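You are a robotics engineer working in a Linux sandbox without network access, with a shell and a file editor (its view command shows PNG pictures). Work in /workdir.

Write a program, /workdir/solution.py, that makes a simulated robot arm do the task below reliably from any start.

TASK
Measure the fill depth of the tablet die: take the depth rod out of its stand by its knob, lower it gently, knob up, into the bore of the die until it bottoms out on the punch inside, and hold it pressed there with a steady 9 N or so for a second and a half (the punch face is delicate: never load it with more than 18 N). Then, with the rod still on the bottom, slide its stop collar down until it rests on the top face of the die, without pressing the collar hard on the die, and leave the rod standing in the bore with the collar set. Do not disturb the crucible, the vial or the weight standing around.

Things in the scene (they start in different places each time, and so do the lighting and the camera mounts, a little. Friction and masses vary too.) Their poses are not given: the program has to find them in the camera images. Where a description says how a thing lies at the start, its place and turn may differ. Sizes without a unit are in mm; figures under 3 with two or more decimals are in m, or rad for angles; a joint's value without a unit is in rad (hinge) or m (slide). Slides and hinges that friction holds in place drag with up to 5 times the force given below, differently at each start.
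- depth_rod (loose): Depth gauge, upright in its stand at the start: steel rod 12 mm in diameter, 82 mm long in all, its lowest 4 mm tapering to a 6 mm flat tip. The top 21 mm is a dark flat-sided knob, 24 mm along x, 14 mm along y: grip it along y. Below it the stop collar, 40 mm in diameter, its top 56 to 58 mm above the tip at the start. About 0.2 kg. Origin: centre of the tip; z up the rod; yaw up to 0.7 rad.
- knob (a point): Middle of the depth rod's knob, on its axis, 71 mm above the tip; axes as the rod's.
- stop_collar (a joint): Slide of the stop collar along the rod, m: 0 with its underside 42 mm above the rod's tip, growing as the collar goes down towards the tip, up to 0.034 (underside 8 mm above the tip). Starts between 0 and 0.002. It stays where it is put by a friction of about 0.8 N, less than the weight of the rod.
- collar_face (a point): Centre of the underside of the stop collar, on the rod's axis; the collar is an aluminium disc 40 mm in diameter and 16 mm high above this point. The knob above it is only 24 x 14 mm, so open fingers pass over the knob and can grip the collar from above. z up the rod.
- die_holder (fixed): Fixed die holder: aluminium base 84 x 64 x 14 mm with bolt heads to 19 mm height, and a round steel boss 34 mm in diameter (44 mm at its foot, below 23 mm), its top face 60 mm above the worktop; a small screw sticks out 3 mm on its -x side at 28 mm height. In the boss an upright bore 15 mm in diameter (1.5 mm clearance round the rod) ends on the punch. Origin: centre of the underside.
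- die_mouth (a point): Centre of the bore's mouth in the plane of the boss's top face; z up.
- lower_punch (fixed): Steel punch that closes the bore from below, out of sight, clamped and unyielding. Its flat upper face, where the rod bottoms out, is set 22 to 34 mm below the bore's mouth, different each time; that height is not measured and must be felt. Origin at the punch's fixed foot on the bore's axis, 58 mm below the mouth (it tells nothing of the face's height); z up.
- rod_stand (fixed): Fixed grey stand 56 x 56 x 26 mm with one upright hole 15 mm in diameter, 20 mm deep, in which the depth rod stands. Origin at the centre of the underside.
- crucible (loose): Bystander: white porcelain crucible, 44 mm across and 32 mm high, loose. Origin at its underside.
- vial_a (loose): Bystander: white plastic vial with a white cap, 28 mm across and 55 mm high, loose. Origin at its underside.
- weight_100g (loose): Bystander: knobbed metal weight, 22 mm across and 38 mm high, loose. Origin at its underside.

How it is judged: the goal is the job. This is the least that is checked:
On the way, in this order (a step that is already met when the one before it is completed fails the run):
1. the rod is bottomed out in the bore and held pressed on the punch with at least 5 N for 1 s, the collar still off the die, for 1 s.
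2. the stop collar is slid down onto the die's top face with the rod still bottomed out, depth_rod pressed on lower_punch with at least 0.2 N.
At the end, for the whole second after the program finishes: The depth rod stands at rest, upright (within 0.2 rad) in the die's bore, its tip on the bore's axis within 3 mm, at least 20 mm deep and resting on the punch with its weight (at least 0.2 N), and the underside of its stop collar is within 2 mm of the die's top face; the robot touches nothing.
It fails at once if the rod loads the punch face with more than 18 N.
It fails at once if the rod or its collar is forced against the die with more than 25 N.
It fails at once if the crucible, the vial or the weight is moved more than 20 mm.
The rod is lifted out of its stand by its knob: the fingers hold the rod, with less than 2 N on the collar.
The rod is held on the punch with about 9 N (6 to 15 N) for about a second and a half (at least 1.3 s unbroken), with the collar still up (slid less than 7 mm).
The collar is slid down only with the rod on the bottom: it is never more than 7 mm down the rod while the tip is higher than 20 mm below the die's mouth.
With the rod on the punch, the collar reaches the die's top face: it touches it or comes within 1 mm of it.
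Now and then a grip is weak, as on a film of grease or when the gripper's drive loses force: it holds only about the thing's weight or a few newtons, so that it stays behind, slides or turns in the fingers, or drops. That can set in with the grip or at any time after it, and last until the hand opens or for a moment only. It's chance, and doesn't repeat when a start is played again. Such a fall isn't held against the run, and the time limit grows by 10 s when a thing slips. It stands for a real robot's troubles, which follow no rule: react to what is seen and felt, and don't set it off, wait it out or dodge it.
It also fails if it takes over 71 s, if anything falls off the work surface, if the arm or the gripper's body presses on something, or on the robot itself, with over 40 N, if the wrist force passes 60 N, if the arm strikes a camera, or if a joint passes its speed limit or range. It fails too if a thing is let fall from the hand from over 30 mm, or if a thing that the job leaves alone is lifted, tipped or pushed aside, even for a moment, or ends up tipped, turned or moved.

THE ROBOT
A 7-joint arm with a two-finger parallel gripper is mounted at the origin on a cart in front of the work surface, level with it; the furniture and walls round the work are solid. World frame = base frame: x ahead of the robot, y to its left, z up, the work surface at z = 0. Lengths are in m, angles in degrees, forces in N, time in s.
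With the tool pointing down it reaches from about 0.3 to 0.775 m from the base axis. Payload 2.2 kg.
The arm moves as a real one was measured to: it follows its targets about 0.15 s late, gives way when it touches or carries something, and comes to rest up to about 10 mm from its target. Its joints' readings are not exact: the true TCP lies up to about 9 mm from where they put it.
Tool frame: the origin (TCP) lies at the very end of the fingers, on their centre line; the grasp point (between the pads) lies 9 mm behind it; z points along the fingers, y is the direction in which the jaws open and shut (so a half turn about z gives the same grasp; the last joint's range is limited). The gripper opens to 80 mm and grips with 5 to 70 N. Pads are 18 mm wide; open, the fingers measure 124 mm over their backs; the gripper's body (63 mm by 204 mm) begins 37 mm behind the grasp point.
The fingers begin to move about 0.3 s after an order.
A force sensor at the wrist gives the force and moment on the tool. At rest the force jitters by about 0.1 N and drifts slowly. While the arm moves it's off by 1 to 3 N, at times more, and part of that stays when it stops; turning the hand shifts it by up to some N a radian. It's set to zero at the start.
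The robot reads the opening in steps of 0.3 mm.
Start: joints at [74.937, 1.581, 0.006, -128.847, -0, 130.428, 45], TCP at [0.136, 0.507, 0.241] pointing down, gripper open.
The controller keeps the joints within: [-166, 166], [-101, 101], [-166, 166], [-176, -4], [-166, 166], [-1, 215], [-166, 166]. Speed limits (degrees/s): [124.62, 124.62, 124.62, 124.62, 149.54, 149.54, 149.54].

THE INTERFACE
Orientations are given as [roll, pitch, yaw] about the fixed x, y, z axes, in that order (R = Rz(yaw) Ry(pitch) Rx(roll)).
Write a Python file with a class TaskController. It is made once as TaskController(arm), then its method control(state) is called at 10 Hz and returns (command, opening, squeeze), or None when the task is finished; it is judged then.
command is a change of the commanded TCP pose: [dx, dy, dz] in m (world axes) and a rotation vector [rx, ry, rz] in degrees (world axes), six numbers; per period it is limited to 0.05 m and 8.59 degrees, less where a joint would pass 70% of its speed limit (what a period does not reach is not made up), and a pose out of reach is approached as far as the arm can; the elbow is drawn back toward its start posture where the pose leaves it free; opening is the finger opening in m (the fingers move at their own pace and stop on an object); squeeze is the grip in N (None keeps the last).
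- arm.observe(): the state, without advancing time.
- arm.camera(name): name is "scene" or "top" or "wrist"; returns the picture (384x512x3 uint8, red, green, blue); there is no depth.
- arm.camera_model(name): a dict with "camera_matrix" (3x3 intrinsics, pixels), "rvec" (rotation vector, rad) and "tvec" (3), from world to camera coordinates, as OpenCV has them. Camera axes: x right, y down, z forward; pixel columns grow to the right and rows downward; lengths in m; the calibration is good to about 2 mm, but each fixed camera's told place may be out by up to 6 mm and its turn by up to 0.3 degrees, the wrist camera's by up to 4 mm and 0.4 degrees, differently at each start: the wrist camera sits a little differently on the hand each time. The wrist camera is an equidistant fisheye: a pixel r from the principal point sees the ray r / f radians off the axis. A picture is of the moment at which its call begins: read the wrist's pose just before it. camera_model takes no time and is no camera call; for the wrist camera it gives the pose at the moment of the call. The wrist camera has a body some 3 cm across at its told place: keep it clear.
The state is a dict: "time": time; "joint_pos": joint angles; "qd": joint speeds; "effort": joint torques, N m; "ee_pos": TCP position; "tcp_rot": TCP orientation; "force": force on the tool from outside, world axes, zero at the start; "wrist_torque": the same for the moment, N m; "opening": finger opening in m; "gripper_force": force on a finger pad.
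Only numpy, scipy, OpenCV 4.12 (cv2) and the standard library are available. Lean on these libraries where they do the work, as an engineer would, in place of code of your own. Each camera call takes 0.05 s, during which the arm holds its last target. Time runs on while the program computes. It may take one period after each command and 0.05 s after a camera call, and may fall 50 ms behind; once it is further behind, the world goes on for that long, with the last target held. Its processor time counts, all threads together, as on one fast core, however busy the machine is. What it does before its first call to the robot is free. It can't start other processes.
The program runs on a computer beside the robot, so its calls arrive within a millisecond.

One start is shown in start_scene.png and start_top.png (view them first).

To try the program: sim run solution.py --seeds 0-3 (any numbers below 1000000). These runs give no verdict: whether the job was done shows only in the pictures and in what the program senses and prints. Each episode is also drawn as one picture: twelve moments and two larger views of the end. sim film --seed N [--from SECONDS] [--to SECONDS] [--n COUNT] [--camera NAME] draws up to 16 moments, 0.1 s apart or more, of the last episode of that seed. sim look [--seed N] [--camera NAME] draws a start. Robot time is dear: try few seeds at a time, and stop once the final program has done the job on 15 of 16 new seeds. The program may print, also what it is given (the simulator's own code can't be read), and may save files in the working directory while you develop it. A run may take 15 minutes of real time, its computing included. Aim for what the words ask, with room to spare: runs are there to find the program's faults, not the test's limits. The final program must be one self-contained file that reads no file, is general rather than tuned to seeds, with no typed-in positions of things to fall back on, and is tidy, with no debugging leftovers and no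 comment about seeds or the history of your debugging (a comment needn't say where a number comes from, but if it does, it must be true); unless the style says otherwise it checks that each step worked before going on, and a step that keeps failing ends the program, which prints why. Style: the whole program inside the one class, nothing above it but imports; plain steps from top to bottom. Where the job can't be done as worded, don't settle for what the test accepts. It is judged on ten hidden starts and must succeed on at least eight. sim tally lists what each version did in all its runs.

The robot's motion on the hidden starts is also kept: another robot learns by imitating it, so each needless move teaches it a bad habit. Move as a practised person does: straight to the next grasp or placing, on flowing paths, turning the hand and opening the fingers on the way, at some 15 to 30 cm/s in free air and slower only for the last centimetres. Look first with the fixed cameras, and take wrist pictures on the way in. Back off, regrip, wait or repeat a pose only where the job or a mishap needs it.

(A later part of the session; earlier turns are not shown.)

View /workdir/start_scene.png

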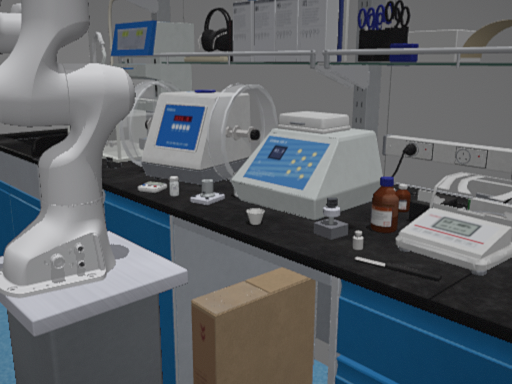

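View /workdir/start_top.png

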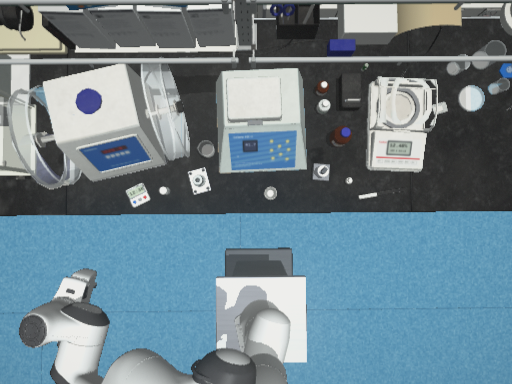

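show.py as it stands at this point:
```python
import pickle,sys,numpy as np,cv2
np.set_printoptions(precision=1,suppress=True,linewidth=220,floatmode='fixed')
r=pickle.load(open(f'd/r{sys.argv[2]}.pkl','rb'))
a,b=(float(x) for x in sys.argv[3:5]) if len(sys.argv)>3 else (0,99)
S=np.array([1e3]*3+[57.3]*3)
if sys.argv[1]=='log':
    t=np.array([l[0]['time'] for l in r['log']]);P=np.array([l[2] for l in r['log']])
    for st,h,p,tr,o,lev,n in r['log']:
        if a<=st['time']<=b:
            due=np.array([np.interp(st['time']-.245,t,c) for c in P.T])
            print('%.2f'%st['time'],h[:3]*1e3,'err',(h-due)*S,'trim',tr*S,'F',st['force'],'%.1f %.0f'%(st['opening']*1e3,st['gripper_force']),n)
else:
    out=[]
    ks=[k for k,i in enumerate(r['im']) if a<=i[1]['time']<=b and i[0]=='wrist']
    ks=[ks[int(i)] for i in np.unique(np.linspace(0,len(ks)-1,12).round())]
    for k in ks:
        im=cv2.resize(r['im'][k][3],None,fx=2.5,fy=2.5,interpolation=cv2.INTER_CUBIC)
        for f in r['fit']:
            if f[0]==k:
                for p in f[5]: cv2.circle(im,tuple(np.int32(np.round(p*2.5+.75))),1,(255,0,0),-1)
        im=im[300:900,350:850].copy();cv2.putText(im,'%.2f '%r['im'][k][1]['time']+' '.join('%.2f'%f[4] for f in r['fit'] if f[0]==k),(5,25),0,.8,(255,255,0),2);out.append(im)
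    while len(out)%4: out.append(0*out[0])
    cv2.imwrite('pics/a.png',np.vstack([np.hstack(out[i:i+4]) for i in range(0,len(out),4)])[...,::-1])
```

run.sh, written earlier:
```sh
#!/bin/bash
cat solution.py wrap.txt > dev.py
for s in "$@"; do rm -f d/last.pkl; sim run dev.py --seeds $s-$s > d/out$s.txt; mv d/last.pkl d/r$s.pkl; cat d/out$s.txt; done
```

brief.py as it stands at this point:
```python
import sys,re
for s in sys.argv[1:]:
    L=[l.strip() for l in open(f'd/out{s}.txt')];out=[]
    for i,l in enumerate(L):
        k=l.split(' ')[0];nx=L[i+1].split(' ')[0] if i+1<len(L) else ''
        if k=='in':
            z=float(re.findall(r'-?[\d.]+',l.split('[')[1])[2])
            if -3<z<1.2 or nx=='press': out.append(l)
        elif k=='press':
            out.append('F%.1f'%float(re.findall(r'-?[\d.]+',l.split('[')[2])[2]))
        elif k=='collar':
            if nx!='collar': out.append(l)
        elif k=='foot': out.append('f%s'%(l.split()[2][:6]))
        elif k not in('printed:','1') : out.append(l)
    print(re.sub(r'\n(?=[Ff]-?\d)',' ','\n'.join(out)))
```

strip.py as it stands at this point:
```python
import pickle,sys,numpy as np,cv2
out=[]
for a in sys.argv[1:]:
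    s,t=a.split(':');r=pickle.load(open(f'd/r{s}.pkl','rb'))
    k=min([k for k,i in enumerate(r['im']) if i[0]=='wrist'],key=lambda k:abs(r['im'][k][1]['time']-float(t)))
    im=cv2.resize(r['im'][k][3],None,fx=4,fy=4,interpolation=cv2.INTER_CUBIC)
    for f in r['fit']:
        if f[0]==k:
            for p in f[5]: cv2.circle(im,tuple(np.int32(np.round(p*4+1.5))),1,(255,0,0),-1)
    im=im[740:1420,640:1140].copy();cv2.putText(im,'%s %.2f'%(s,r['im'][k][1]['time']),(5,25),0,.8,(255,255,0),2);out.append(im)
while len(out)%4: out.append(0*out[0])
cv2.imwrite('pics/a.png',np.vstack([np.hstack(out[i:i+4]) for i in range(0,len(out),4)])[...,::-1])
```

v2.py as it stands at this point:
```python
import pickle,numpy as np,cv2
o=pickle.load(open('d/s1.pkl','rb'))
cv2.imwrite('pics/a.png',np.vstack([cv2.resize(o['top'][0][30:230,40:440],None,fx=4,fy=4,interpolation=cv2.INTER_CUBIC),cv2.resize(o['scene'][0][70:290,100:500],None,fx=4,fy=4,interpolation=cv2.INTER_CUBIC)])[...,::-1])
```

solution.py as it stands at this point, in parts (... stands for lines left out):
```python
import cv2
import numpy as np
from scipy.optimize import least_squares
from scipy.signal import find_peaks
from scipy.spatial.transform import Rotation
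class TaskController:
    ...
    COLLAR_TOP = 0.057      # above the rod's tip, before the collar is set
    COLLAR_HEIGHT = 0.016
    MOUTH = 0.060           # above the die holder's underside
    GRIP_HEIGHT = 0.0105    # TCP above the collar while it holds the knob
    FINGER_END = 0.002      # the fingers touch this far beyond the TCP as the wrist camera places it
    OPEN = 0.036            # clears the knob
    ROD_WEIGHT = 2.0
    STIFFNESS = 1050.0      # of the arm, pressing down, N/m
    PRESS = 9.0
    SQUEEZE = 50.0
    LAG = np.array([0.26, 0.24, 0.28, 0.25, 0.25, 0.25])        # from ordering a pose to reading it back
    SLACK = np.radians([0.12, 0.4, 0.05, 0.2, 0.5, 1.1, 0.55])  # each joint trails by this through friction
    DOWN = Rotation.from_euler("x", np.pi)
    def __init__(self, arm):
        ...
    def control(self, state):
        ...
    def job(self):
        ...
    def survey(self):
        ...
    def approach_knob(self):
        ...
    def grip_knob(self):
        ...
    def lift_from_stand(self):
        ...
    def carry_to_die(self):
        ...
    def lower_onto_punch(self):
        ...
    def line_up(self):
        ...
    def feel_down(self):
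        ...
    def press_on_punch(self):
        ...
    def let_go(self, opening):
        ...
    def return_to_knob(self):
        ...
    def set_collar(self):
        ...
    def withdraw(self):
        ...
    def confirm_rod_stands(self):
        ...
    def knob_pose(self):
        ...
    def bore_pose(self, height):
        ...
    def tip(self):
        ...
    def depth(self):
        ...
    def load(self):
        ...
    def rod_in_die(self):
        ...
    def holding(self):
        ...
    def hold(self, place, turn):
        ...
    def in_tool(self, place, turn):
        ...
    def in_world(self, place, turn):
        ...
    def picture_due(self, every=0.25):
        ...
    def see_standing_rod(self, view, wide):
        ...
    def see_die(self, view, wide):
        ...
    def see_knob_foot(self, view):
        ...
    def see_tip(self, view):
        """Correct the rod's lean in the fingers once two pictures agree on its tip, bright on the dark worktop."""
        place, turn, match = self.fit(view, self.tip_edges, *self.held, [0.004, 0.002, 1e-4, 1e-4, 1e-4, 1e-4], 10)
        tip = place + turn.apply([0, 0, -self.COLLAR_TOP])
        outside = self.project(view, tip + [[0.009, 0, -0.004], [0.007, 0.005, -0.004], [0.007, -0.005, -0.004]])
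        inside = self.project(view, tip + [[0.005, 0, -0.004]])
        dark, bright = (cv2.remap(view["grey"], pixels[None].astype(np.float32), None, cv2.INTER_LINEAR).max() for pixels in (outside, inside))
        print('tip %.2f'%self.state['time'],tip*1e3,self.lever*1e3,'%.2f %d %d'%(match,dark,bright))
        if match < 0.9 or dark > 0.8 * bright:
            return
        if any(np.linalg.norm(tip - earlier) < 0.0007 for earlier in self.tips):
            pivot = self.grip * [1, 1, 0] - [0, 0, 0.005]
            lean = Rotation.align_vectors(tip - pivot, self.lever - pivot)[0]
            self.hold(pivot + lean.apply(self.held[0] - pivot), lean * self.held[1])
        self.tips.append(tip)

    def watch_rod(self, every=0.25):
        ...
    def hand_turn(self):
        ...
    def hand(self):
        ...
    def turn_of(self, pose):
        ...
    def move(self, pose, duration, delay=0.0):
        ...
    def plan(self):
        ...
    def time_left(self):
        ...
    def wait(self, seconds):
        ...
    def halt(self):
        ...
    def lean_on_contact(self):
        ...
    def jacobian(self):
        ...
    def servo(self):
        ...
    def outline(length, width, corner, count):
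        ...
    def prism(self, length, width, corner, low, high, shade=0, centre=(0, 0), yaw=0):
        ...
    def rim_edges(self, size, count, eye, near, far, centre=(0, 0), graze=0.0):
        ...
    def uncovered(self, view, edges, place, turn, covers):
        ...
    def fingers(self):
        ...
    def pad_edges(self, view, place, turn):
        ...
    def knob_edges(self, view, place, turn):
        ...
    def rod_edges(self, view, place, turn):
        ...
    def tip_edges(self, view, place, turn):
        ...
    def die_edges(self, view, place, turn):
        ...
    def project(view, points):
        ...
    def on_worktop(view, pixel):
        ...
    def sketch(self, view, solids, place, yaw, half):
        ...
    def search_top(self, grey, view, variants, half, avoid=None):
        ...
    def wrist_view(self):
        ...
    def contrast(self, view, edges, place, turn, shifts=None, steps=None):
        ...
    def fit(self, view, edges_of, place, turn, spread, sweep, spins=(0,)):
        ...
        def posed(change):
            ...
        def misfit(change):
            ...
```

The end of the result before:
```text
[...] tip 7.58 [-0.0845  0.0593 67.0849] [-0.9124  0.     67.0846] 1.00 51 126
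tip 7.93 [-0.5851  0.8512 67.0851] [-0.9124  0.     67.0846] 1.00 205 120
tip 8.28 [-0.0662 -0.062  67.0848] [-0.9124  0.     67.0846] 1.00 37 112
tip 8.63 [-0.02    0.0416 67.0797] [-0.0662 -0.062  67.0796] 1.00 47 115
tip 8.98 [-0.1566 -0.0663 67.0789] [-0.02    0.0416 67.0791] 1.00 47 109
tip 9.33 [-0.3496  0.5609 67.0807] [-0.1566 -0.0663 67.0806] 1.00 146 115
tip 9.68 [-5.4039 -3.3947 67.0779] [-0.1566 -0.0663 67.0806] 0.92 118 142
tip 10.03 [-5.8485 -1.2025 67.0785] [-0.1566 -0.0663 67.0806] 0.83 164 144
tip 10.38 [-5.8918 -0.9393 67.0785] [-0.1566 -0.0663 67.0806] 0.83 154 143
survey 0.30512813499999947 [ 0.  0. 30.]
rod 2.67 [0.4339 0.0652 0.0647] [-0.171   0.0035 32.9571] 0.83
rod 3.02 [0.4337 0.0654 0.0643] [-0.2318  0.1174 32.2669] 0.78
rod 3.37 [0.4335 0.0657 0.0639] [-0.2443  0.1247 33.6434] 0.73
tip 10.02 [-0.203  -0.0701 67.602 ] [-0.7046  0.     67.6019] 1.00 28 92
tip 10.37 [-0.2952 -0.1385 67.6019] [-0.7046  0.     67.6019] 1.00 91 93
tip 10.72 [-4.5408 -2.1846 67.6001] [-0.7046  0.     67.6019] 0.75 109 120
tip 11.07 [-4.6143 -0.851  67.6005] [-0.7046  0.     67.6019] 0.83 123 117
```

```bash
cd /workdir; sed -i 's/if match < 0.9 or dark > 0.8 \* bright:/if match < 0.95 or dark > min(70, 0.7 * bright):/' solution.py; sed -i "s/elif k not in('printed:','1')/elif k not in('printed:','1','tip','die','rod','pads') or k in('die','rod') and nx not in(k,'foot','tip')/" brief.py; ./run.sh 8 9 10 11 >/dev/null; python3 brief.py 8 9 10 11; python3 show.py log 8 3.5 10
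```

```text
seed 8: ran (19.52 s, 0.07 s of it while the program computed)
peaks (forces smoothed over 0.04 s; joint_speed as a share of its limit): {'wrist_N': 7.06, 'joint_speed': 0.29} f0.0038 f0.0038 f0.0038 f0.0038 f0.0038 f0.0038 f0.0038 f0.0038 f0.0038 f0.0038
die 9.18 [0.4518 0.2569 0.0623] [-0.8342 -0.7627 10.9473] 0.88 [ 0.0002 -0.0003  0.0109]
in 9.62 [ 1.1666 -0.3742  0.715 ] [ 0.3137 -0.1638 -0.0062]
in 9.72 [ 0.8994 -0.2707 -0.3259] [ 0.1419 -0.2691  0.409 ]
in 9.82 [ 0.5041 -0.0931 -1.4473] [ 0.5677 -0.2079  0.6348] f0.0038
in 11.93 [ -0.3593   0.0905 -31.5144] [-0.5284 -0.7437  3.7655] F1.9 F2.5 F3.0 F3.5 F3.6 F3.9 F4.3 F4.0 F4.3 F5.0 F5.7 F6.1 F6.4 F6.9 F7.2 F7.6 F7.8 F8.0 F8.2 F8.3 F8.5 F8.6 F8.7 F8.7 F8.9 F9.0 F9.0 F9.1 F9.2
Bottomed out about 32 mm below the mouth and held at 9.2 N.
collar 16.88 0.1 3.19 1.13 [2.4972 1.1366]
final [ 0.1756  0.3871 23.4058] 0.9310344827586207
The rod stands in the bore with its collar set.
seed 8 drawn, picture: /workdir/pics/film_23_8.png
seed 9: ran (18.62 s, 0.17 s of it while the program computed)
peaks (forces smoothed over 0.04 s; joint_speed as a share of its limit): {'wrist_N': 8.95, 'joint_speed': 0.31} f0.0042 f0.0042 f0.0042 f0.0042 f0.0042 f0.0042 f0.0042 f0.0042 f0.0042 f0.0042
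die 8.47 [ 0.4378 -0.232   0.0606] [-1.2214 -0.0467 10.7108] 0.86 [-0.0002  0.0009  0.0114]
in 9.02 [ 1.605  -0.4178  1.0095] [-0.1279 -0.039  -0.2074]
in 9.12 [ 1.149  -0.2132 -0.1811] [-0.38   -0.3353  0.0956]
in 9.22 [ 0.7529  0.0472 -1.2064] [-0.221  -0.1892  0.4871]
in 9.32 [ 0.4756  0.3331 -2.4193] [-0.2351  0.0462 -0.0692] f0.0042
in 11.67 [  0.1452  -0.1587 -32.3416] [-0.6886 -0.0667  2.4062] F3.2 F4.4 F5.2 F5.9 F6.6 F7.3 F8.0 F8.4 F8.2 F7.9 F8.3 F8.8 F9.2 F9.4 F9.5 F9.6 F9.0 F9.0 F9.1 F9.3
Bottomed out about 33 mm below the mouth and held at 9.3 N.
collar 15.97 1.7 7.39 5.69 [-0.515  -0.0285]
final [ 0.6606 -2.5843 24.4866] 0.6410256410256411
The rod stands in the bore with its collar set.
seed 9 drawn, picture: /workdir/pics/film_24_9.png
seed 10: ran (20.42 s, 0.12 s of it while the program computed)
peaks (forces smoothed over 0.04 s; joint_speed as a share of its limit): {'wrist_N': 8.5, 'joint_speed': 0.38} f0.0040 f0.0040 f0.0040 f0.0040 f0.0040 f0.0040 f0.0040 f0.0040 f0.0040 f0.0040 f0.0040
die 10.28 [0.4852 0.2048 0.0629] [ -0.0356  -0.8874 -14.5661] 0.93 [ 0.0024 -0.0016  0.0166]
in 10.93 [ 1.1665 -0.0509  0.1895] [-0.2171  0.2201  0.0907]
in 11.03 [ 0.8196 -0.1855 -0.7875] [-0.4166  0.2627 -0.0747]
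in 11.12 [ 0.3048 -0.3254 -2.0544] [0.0069 0.0746 0.4425] f0.0040
in 12.82 [ -0.3889  -0.0699 -27.7941] [-0.6161 -0.1528  3.3509] F2.5 F3.0 F3.4 F3.9 F4.4 F4.5 F5.0 F5.6 F6.1 F5.8 F6.3 F6.9 F7.3 F7.8 F7.6 F8.0 F8.3 F8.6 F8.9 F9.3 F9.5 F9.8 F10.0 F10.2 F10.3 F10.3 F9.9
Bottomed out about 28 mm below the mouth and held at 9.9 N.
collar 17.77 -0.5 2.82 0.99 [2.3267 1.5197]
final [-0.7983 -0.7534 28.2207] 0.9230769230769231
The rod stands in the bore with its collar set.
seed 10 drawn, picture: /workdir/pics/film_25_10.png
seed 11: ran (19.5 s, 0.1 s of it while the program computed)
peaks (forces smoothed over 0.04 s; joint_speed as a share of its limit): {'wrist_N': 8.1, 'joint_speed': 0.28} f0.0032 f0.0030 f0.0032 f0.0030 f0.0030 f0.0032 f0.0032 f0.0032 f0.0032
die 8.65 [0.4873 0.2007 0.0626] [ -0.2218  -0.9945 -19.5155] 0.85 [0.0025 0.0003 0.0137]
in 9.30 [0.2294 0.0752 0.3897] [-0.0817  0.3027  0.1496]
in 9.40 [ 0.1827 -0.0397 -0.5241] [0.0091 0.5113 0.1448]
in 9.50 [ 0.1166 -0.2282 -1.82  ] [ 0.1092  0.1894 -0.1724] f0.0032
in 11.10 [ -0.0807  -0.3288 -26.0414] [-1.0882 -0.3112  4.9685] F1.7 F1.8 F1.9 F2.1 F2.1 F2.0 F2.1 F2.3 F3.2 F4.3 F5.1 F5.7 F6.3 F6.8 F7.0 F7.3 F7.4 F7.7 F7.9 F8.1 F8.2 F8.3 F8.4 F8.6 F8.5 F8.7 F8.6 F8.7 F8.8 F8.9
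Bottomed out about 26 mm below the mouth and held at 8.9 N.
collar 16.85 -0.0 7.06 5.07 [1.3376 0.4154]
final [ 0.0307  0.2401 28.8106] 0.8717948717948718
The rod stands in the bore with its collar set.
seed 11 drawn, picture: /workdir/pics/film_26_11.png
3.52 [ 460.9 -133.0  140.7] err [-2.7 -2.6  3.1 -0.5 -0.1 -0.2] trim [ 1.7  0.3 -1.7  0.4  0.2  0.0] F [-0.1  0.7 -0.4] 36.1 0 approach_knob
3.62 [ 462.4 -133.1  136.4] err [-2.0 -1.3  3.3 -0.3  0.2 -0.0] trim [ 2.0  0.7 -1.7  0.5  0.1  0.1] F [-0.2  0.9  0.2] 36.1 0 approach_knob
3.73 [ 464.5 -131.8  129.0] err [-0.4  0.6 -0.8 -0.0  0.2 -0.3] trim [ 2.1  0.1 -1.4  0.5  0.0  0.1] F [0.1 0.9 0.6] 36.1 0 approach_knob
3.88 [ 465.3 -132.5  123.8] err [-0.7  1.1  1.3  0.1  0.2  0.6] trim [ 2.3 -0.2 -1.3  0.4 -0.1 -0.2] F [ 0.4  0.3 -0.5] 36.1 0 approach_knob
3.98 [ 466.0 -133.7  119.4] err [-0.6  0.6  3.0  0.1  0.2  0.8] trim [ 2.4 -0.2 -1.2  0.4 -0.1 -0.3] F [-0.1  1.3 -0.1] 36.1 0 approach_knob
4.08 [ 466.4 -134.5  111.2] err [-0.4 -0.1 -0.7 -0.0  0.2  0.2] trim [ 2.5 -0.2 -1.0  0.4 -0.2 -0.3] F [-0.7  0.9  0.5] 36.1 0 approach_knob
4.22 [ 466.4 -134.2  104.8] err [-0.5  0.2  2.1 -0.1  0.2 -0.6] trim [ 2.7 -0.3 -1.0  0.5 -0.2 -0.0] F [-0.4  1.1 -0.1] 36.1 0 grip_knob
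4.33 [ 466.7 -133.9   99.6] err [-0.1  0.3  3.4 -0.2  0.2 -0.9] trim [ 2.6 -0.4 -0.9  0.5 -0.3  0.2] F [0.3 0.9 0.1] 36.1 0 grip_knob
4.42 [ 466.9 -133.7   94.2] err [ 0.1  0.4  2.2 -0.1  0.1 -0.6] trim [ 2.6 -0.5 -0.6  0.5 -0.3  0.3] F [0.0 0.9 0.0] 36.1 0 grip_knob
4.53 [ 466.7 -133.9   88.5] err [-0.1  0.2  1.3 -0.1  0.1 -0.3] trim [ 2.7 -0.5 -0.5  0.6 -0.3  0.3] F [-0.3  0.9 -0.3] 36.1 0 grip_knob
4.62 [ 466.6 -134.1   83.2] err [-0.2 -0.3  1.0 -0.1  0.1 -0.1] trim [ 2.7 -0.4 -0.4  0.6 -0.3  0.3] F [ 0.0  0.8 -0.1] 36.1 0 grip_knob
4.72 [ 466.8 -134.3   79.3] err [ 0.1 -0.5  0.6 -0.1  0.1  0.1] trim [ 2.7 -0.2 -0.3  0.6 -0.4  0.3] F [-0.2  1.0 -0.6] 36.1 0 grip_knob
4.83 [ 467.4 -134.3   76.9] err [ 0.6 -0.5  0.4 -0.0  0.0  0.1] trim [ 2.4 -0.1 -0.4  0.6 -0.3  0.2] F [ 0.1  1.1 -0.1] 36.1 0 grip_knob
4.92 [ 467.8 -134.0   76.0] err [ 1.1 -0.2  0.3  0.1 -0.1  0.1] trim [ 2.0 -0.0 -0.5  0.5 -0.3  0.2] F [ 0.0  1.1 -0.1] 36.1 0 grip_knob
5.03 [ 468.2 -133.9   75.9] err [ 1.4 -0.1  0.2  0.2 -0.1  0.0] trim [ 1.6 -0.0 -0.5  0.5 -0.3  0.2] F [-0.0  0.8  0.1] 36.1 0 grip_knob
5.12 [ 468.2 -133.7   75.6] err [ 1.4  0.1 -0.1  0.4 -0.2 -0.0] trim [ 1.2 -0.1 -0.4  0.3 -0.2  0.2] F [-0.2  0.9  0.1] 29.7 0 grip_knob
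5.22 [ 468.2 -133.5   75.4] err [ 1.4  0.3 -0.3  0.5 -0.2 -0.1] trim [ 1.2 -0.1 -0.4  0.3 -0.2  0.2] F [0.1 1.0 0.2] 20.3 0 grip_knob
5.33 [ 468.3 -133.3   75.2] err [ 1.6  0.5 -0.5  0.6 -0.3 -0.1] trim [-0.3 -0.6  1.9 -0.2  0.1  0.3] F [-0.6  0.9  1.9] 13.6 50 lift_from_stand
5.47 [ 468.5 -133.5   75.2] err [ 1.7  0.3 -0.6  0.6 -0.3 -0.1] trim [-0.5 -0.5  1.9 -0.3  0.1  0.3] F [-1.2  0.9  3.5] 13.6 50 lift_from_stand
5.58 [ 468.9 -133.4   75.3] err [ 0.6 -0.1 -1.7 -0.0 -0.0  0.3] trim [-0.7 -0.5  1.9 -0.3  0.1  0.2] F [-0.3  0.5 -0.7] 13.6 50 lift_from_stand
5.67 [ 469.1 -132.6   75.5] err [ 0.9  0.7 -4.2 -0.2  0.1  0.6] trim [-0.9 -0.7  1.9 -0.2  0.0 -0.1] F [-0.4  0.6 -2.9] 13.6 50 lift_from_stand
5.78 [ 469.0 -132.0   76.7] err [ 0.7  1.4 -7.1 -0.3  0.3  0.6] trim [-1.0 -1.1  1.9 -0.0 -0.1 -0.2] F [-0.1  0.3 -3.0] 13.6 50 lift_from_stand
5.88 [ 469.1 -132.3   83.1] err [ 0.9  1.1 -6.0 -0.2  0.4  0.4] trim [-1.2 -1.3  5.1  0.0 -0.2 -0.3] F [-0.6  0.7 -2.9] 13.6 50 carry_to_die
6.03 [ 469.3 -132.8   88.4] err [ 1.1  0.5 -7.4 -0.1  0.3  0.2] trim [-1.4 -1.4  6.1  0.0 -0.3 -0.4] F [-0.1  0.3 -2.5] 13.6 50 carry_to_die
6.12 [ 469.5 -133.1   93.3] err [ 1.2  0.2 -6.9  0.0  0.2  0.1] trim [-1.7 -1.4  6.5 -0.0 -0.3 -0.4] F [-0.1  0.4 -2.7] 13.6 50 carry_to_die
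6.22 [ 470.0 -133.1   99.7] err [ 1.7  0.2 -5.2  0.1  0.2  0.1] trim [-2.3 -1.6  6.5 -0.0 -0.4 -0.4] F [-0.2  0.9 -2.7] 13.6 50 carry_to_die
6.33 [ 470.8 -131.8  113.7] err [2.6 1.1 1.3 0.2 0.1 0.0] trim [-3.2 -1.8  6.5 -0.1 -0.4 -0.4] F [ 0.3  1.5 -3.1] 13.6 50 carry_to_die
6.47 [ 470.7 -128.2  124.3] err [ 2.7 -1.1 -4.1  0.3 -0.0 -0.0] trim [-3.7 -1.5  6.5 -0.2 -0.4 -0.4] F [ 0.3  0.2 -1.6] 13.6 50 carry_to_die
6.58 [ 469.3 -122.0  132.8] err [ 1.9 -4.5 -6.0  0.4  0.0 -0.1] trim [-3.7 -1.5  6.5 -0.2 -0.4 -0.4] F [ 0.2  0.1 -2.8] 13.6 50 carry_to_die
6.67 [ 468.1 -110.6  140.9] err [ 1.1 -2.3 -3.7  0.5  0.2  0.0] trim [-3.7 -1.4  6.5 -0.2 -0.4 -0.4] F [-0.2  0.3 -2.2] 13.6 50 carry_to_die
6.78 [467.6 -84.5 151.5] err [ 1.3 10.2  1.5  0.4 -0.0  0.4] trim [-3.8 -1.5  6.5 -0.2 -0.4 -0.4] F [-0.4  0.4 -1.6] 13.6 50 carry_to_die
6.92 [468.2 -66.5 156.1] err [ 3.5 -0.9  3.0  0.3 -0.4  0.1] trim [-3.9 -1.5  6.4 -0.2 -0.4 -0.4] F [ 0.3  2.0 -1.1] 13.6 50 carry_to_die
7.03 [467.1 -51.5 157.2] err [ 3.5 -8.5  4.2  0.2 -0.4 -0.1] trim [-3.9 -1.5  6.4 -0.2 -0.4 -0.4] F [ 0.3  0.3 -2.2] 13.6 50 carry_to_die
7.12 [465.3 -30.6 156.3] err [ 2.6 -4.0  3.2  0.2 -0.2  0.0] trim [-3.9 -1.5  6.4 -0.2 -0.4 -0.4] F [-0.1 -0.0 -2.5] 13.6 50 carry_to_die
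7.22 [462.8  11.8 155.3] err [ 1.3 16.4  2.3  0.2  0.1  0.6] trim [-3.9 -1.5  6.4 -0.2 -0.4 -0.4] F [-0.7  0.9 -3.2] 13.6 50 carry_to_die
7.38 [460.9  37.8 155.6] err [1.5 1.8 2.6 0.2 0.1 0.3] trim [-3.9 -1.5  6.4 -0.2 -0.4 -0.4] F [-0.5  2.6 -3.4] 13.6 50 carry_to_die
7.47 [459.1  55.9 155.9] err [ 1.1 -7.4  2.9  0.2  0.1 -0.0] trim [-3.9 -1.5  6.4 -0.2 -0.4 -0.4] F [-0.2  0.5 -1.1] 13.6 50 carry_to_die
7.58 [455.8  78.6 155.9] err [-1.2 -3.3  2.9  0.2  0.1  0.1] trim [-3.9 -1.5  6.4 -0.2 -0.4 -0.4] F [ 0.3  0.3 -2.1] 13.6 50 carry_to_die
7.67 [447.4 121.4 156.3] err [-8.4 16.2  3.3  0.3  0.0  0.6] trim [-3.8 -1.5  6.3 -0.2 -0.4 -0.4] F [-0.6  1.4 -2.0] 13.6 50 carry_to_die
7.83 [442.3 145.8 155.8] err [-11.4   0.9   2.8   0.4   0.0   0.3] trim [-3.7 -1.5  6.3 -0.2 -0.4 -0.4] F [-0.8  3.5 -1.6] 13.6 50 carry_to_die
7.92 [440.4 161.0 155.1] err [-12.1  -8.1   2.1   0.4   0.0   0.0] trim [-3.6 -1.5  6.3 -0.2 -0.4 -0.4] F [-0.2 -0.5 -2.7] 13.6 50 carry_to_die
8.03 [439.8 179.0 155.0] err [-11.8  -5.3   2.0   0.3   0.0   0.1] trim [-3.5 -1.5  6.3 -0.2 -0.4 -0.4] F [ 0.1  0.6 -2.5] 13.6 50 carry_to_die
8.12 [438.0 211.4 155.3] err [-12.7   9.2   2.3   0.4   0.1   0.4] trim [-2.7 -1.5  6.1 -0.3 -0.4 -0.5] F [-0.8  1.4 -2.3] 13.6 50 carry_to_die
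8.28 [436.8 227.8 154.8] err [-12.5  -1.2   1.8   0.4   0.1   0.2] trim [-1.3 -1.4  5.9 -0.3 -0.4 -0.5] F [-0.4  2.8 -2.2] 13.6 50 carry_to_die
8.38 [437.7 236.3 154.1] err [-11.6  -5.8   1.0   0.3   0.2  -0.0] trim [-0.3 -1.2  5.8 -0.3 -0.4 -0.5] F [-0.4  0.7 -2.8] 13.6 50 carry_to_die
8.47 [441.2 248.5 154.5] err [-8.7 -0.2  1.1  0.2  0.1  0.0] trim [ 3.3  0.3  5.4 -0.4 -0.4 -0.5] F [ 0.2  1.2 -2.8] 13.6 50 carry_to_die
8.62 [443.4 254.9 154.1] err [-8.4 -2.1  1.2  0.2  0.2 -0.0] trim [ 5.4  0.5  5.2 -0.4 -0.5 -0.5] F [-0.5  1.6 -1.8] 13.6 50 carry_to_die
8.72 [447.1 258.0 153.6] err [-6.0  0.1  2.4  0.2  0.0 -0.0] trim [ 6.3 -0.1  4.7 -0.5 -0.5 -0.5] F [-0.4  1.6 -2.5] 13.6 50 carry_to_die
8.82 [455.1 259.0 152.6] err [ 1.6  0.9  3.2  0.2 -0.3 -0.1] trim [ 4.9 -0.4  3.4 -0.6 -0.3 -0.4] F [ 0.2  1.3 -2.2] 13.6 50 carry_to_die
8.97 [456.6 258.0 149.1] err [ 3.0 -0.1  3.9  0.1 -0.0 -0.2] trim [ 4.0 -0.2  2.8 -0.6 -0.4 -0.3] F [ 0.9  0.7 -2.4] 13.6 50 carry_to_die
9.07 [455.4 257.3 144.7] err [ 1.9 -0.6  2.7 -0.2  0.4 -0.2] trim [ 4.0  0.2  3.0 -0.5 -0.6 -0.3] F [-0.1  0.3 -2.1] 13.6 50 carry_to_die
9.18 [453.9 257.8 138.1] err [ 0.4 -0.0 -1.7 -0.4  0.7 -0.1] trim [ 4.3  0.2  3.0 -0.4 -0.8 -0.3] F [-0.4  0.5 -2.5] 13.6 50 lower_onto_punch/feel_down
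9.32 [453.9 258.0 135.0] err [ 0.4  0.6 -1.3 -0.4  0.7 -0.0] trim [ 4.3  0.1  3.0 -0.2 -1.1 -0.2] F [-0.2  1.0 -2.5] 13.6 50 lower_onto_punch/feel_down
9.43 [454.4 257.9 133.1] err [ 1.0  0.6 -0.5 -0.3  0.5 -0.1] trim [ 4.1  0.0  3.0 -0.2 -1.2 -0.2] F [-0.2  1.1 -2.8] 13.6 50 lower_onto_punch/feel_down
9.53 [454.7 257.5 131.5] err [ 1.3  0.2 -1.1 -0.2  0.3 -0.1] trim [ 3.7  0.1  3.0 -0.1 -1.2 -0.2] F [-0.6  1.3 -2.5] 13.6 50 lower_onto_punch/feel_down
9.62 [454.6 257.2 130.1] err [ 1.3 -0.1 -1.4 -0.2  0.2 -0.1] trim [ 3.4  0.2  3.0 -0.1 -1.2 -0.2] F [-0.1  0.9 -2.5] 13.6 50 lower_onto_punch/feel_down
9.72 [454.2 257.3 129.0] err [ 0.9 -0.1 -1.4 -0.1  0.0 -0.1] trim [ 3.3  0.3  3.0 -0.0 -1.2 -0.2] F [-0.2  0.8 -2.1] 13.6 50 lower_onto_punch/feel_down
9.82 [453.7 257.5 127.9] err [ 0.4  0.1 -0.9 -0.1 -0.1  0.0] trim [ 3.2  0.3  3.0 -0.0 -1.2 -0.2] F [ 0.2  0.9 -1.9] 13.6 50 lower_onto_punch/feel_down
9.93 [453.3 257.5 126.2] err [ 0.0  0.0 -0.6 -0.1 -0.1  0.0] trim [ 3.2  0.3  3.0  0.0 -1.2 -0.2] F [-0.0  1.1 -2.2] 13.6 50 lower_onto_punch/feel_down
```

```bash
cd /workdir; grep -E "collar|die " d/out9.txt; grep collar d/out11.txt; grep "press" d/out8.txt | head -14; cat > fin.py <<'E'
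import pickle,sys,numpy as np,cv2
out=[]
for s in sys.argv[1:]:
    r=pickle.load(open(f'd/r{s}.pkl','rb'));im=cv2.resize(r['im'][-1][3][130:290,170:310],None,fx=3.5,fy=3.5,interpolation=cv2.INTER_CUBIC);cv2.putText(im,s,(5,25),0,.8,(255,255,0),2);out.append(im)
while len(out)%4: out.append(0*out[0])
cv2.imwrite('pics/a.png',np.vstack([np.hstack(out[i:i+4]) for i in range(0,len(out),4)])[...,::-1])
E
python3 fin.py 9 1 0 8 10 11 4 6
```

View /workdir/pics/a.png

View /workdir/pics/film_24_9.png

```text
    die 7.42 [ 0.4382 -0.2331  0.0617] [-0.719  -0.3518 10.4964] 0.83 [-0.0044  0.0571  0.0272]
    die 7.77 [ 0.4378 -0.2326  0.0605] [-1.0369 -0.4406 10.7573] 0.88 [-0.0032  0.0115  0.0268]
    die 8.12 [ 0.438  -0.232   0.0608] [-1.2461 -0.1208 10.6532] 0.86 [ 0.0016 -0.0021  0.0257]
    die 8.47 [ 0.4378 -0.232   0.0606] [-1.2214 -0.0467 10.7108] 0.86 [-0.0002  0.0009  0.0114]
    collar 14.27 18.5 0.03 0.00 [ 1.677  -0.8046]
    collar 14.37 18.5 -0.09 0.00 [ 1.6377 -0.8499]
    collar 14.47 18.3 -0.06 0.00 [ 1.5493 -0.8356]
    collar 14.57 17.0 0.39 0.00 [ 1.0037 -0.5544]
    collar 14.67 14.7 0.21 0.39 [ 0.0115 -0.0469]
    collar 14.77 12.1 0.22 0.21 [-1.0424  0.4903]
    collar 14.87 9.7 0.46 0.22 [-1.3196  0.6111]
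    collar 14.97 7.9 1.52 0.46 [-0.9116  0.2487]
    collar 15.07 6.7 1.60 1.52 [-0.5915 -0.0928]
    collar 15.17 5.1 1.94 1.60 [-0.5315 -0.0372]
    collar 15.27 3.5 1.57 1.94 [-0.516 -0.007]
    collar 15.37 2.1 1.59 1.57 [-0.5073  0.0055]
    collar 15.47 1.7 5.69 1.59 [-0.4969 -0.0366]
    collar 15.57 1.7 6.16 5.69 [-0.4923 -0.0242]
    collar 15.67 1.7 6.57 5.69 [-0.5059 -0.0401]
    collar 15.77 1.7 6.74 5.69 [-0.5115 -0.0298]
    collar 15.87 1.7 6.89 5.69 [-0.5154 -0.0366]
    collar 15.97 1.7 7.39 5.69 [-0.515  -0.0285]
    The rod stands in the bore with its collar set.
    collar 14.75 22.5 0.36 0.00 [ 2.4881 -0.1289]
    collar 14.85 22.5 0.22 0.00 [ 2.4441 -0.0327]
    collar 14.95 22.2 0.50 0.00 [ 2.2801 -0.0036]
    collar 15.05 20.8 0.35 0.50 [ 1.696  -0.1217]
    collar 15.15 18.4 0.50 0.35 [ 0.7409 -0.4237]
    collar 15.25 15.7 -0.11 0.50 [ 0.2286 -0.5175]
    collar 15.35 13.7 3.21 -0.11 [ 0.6272 -0.2869]
    collar 15.45 13.1 3.55 3.21 [ 1.1275 -0.0546]
    collar 15.55 11.8 3.38 3.55 [ 1.1156 -0.0027]
    collar 15.65 9.8 3.63 3.38 [1.0139 0.0174]
    collar 15.75 7.7 3.69 3.63 [1.1036 0.1087]
    collar 15.85 5.7 3.70 3.69 [1.2156 0.2009]
    collar 15.95 4.1 3.40 3.70 [1.3303 0.2786]
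    collar 16.05 2.9 3.52 3.40 [1.3782 0.3214]
    collar 16.15 2.0 3.43 3.52 [1.3886 0.3567]
    collar 16.25 1.2 3.25 3.43 [1.3948 0.3633]
    collar 16.35 0.5 3.59 3.25 [1.3864 0.381 ]
    collar 16.45 0.1 5.07 3.59 [1.3761 0.3821]
    collar 16.55 0.1 4.96 5.07 [1.3809 0.4177]
    collar 16.65 0.1 5.52 5.07 [1.37   0.4099]
    collar 16.75 0.0 6.21 5.07 [1.3599 0.4133]
    collar 16.85 -0.0 7.06 5.07 [1.3376 0.4154]
    The rod stands in the bore with its collar set.
    press 12.07 [  0.0239   0.2766 -31.5115] [-0.097  -0.5635  1.8766]
    press 12.18 [  0.029    0.2745 -31.5308] [-0.2043 -0.559   2.4883]
    press 12.28 [  0.0464   0.2827 -31.5488] [-0.2201 -0.6844  3.0054]
    press 12.38 [  0.1352   0.3233 -31.5617] [-0.1577 -0.6986  3.4889]
    press 12.47 [  0.1829   0.3622 -31.5495] [-0.2223 -0.6998  3.5505]
    press 12.57 [  0.1897   0.3787 -31.5615] [-0.3343 -0.669   3.9186]
    press 12.68 [  0.2011   0.3733 -31.5714] [-0.4708 -0.8323  4.3116]
    press 12.78 [  0.2378   0.4133 -31.5693] [-0.2323 -0.6934  3.9826]
    press 12.88 [  0.2622   0.4127 -31.5766] [-0.33   -0.7145  4.2842]
    press 12.97 [  0.2722   0.4199 -31.6039] [-0.4298 -0.8344  4.9717]
    press 13.07 [  0.2907   0.4334 -31.6192] [-0.6627 -0.8264  5.6985]
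    press 13.18 [  0.4189   0.5132 -31.6276] [-0.5299 -0.8042  6.1059]
    press 13.28 [  0.5234   0.5688 -31.6505] [-0.5645 -0.8217  6.4351]
    press 13.38 [  0.5712   0.5894 -31.6629] [-0.6764 -0.86    6.8806]
```

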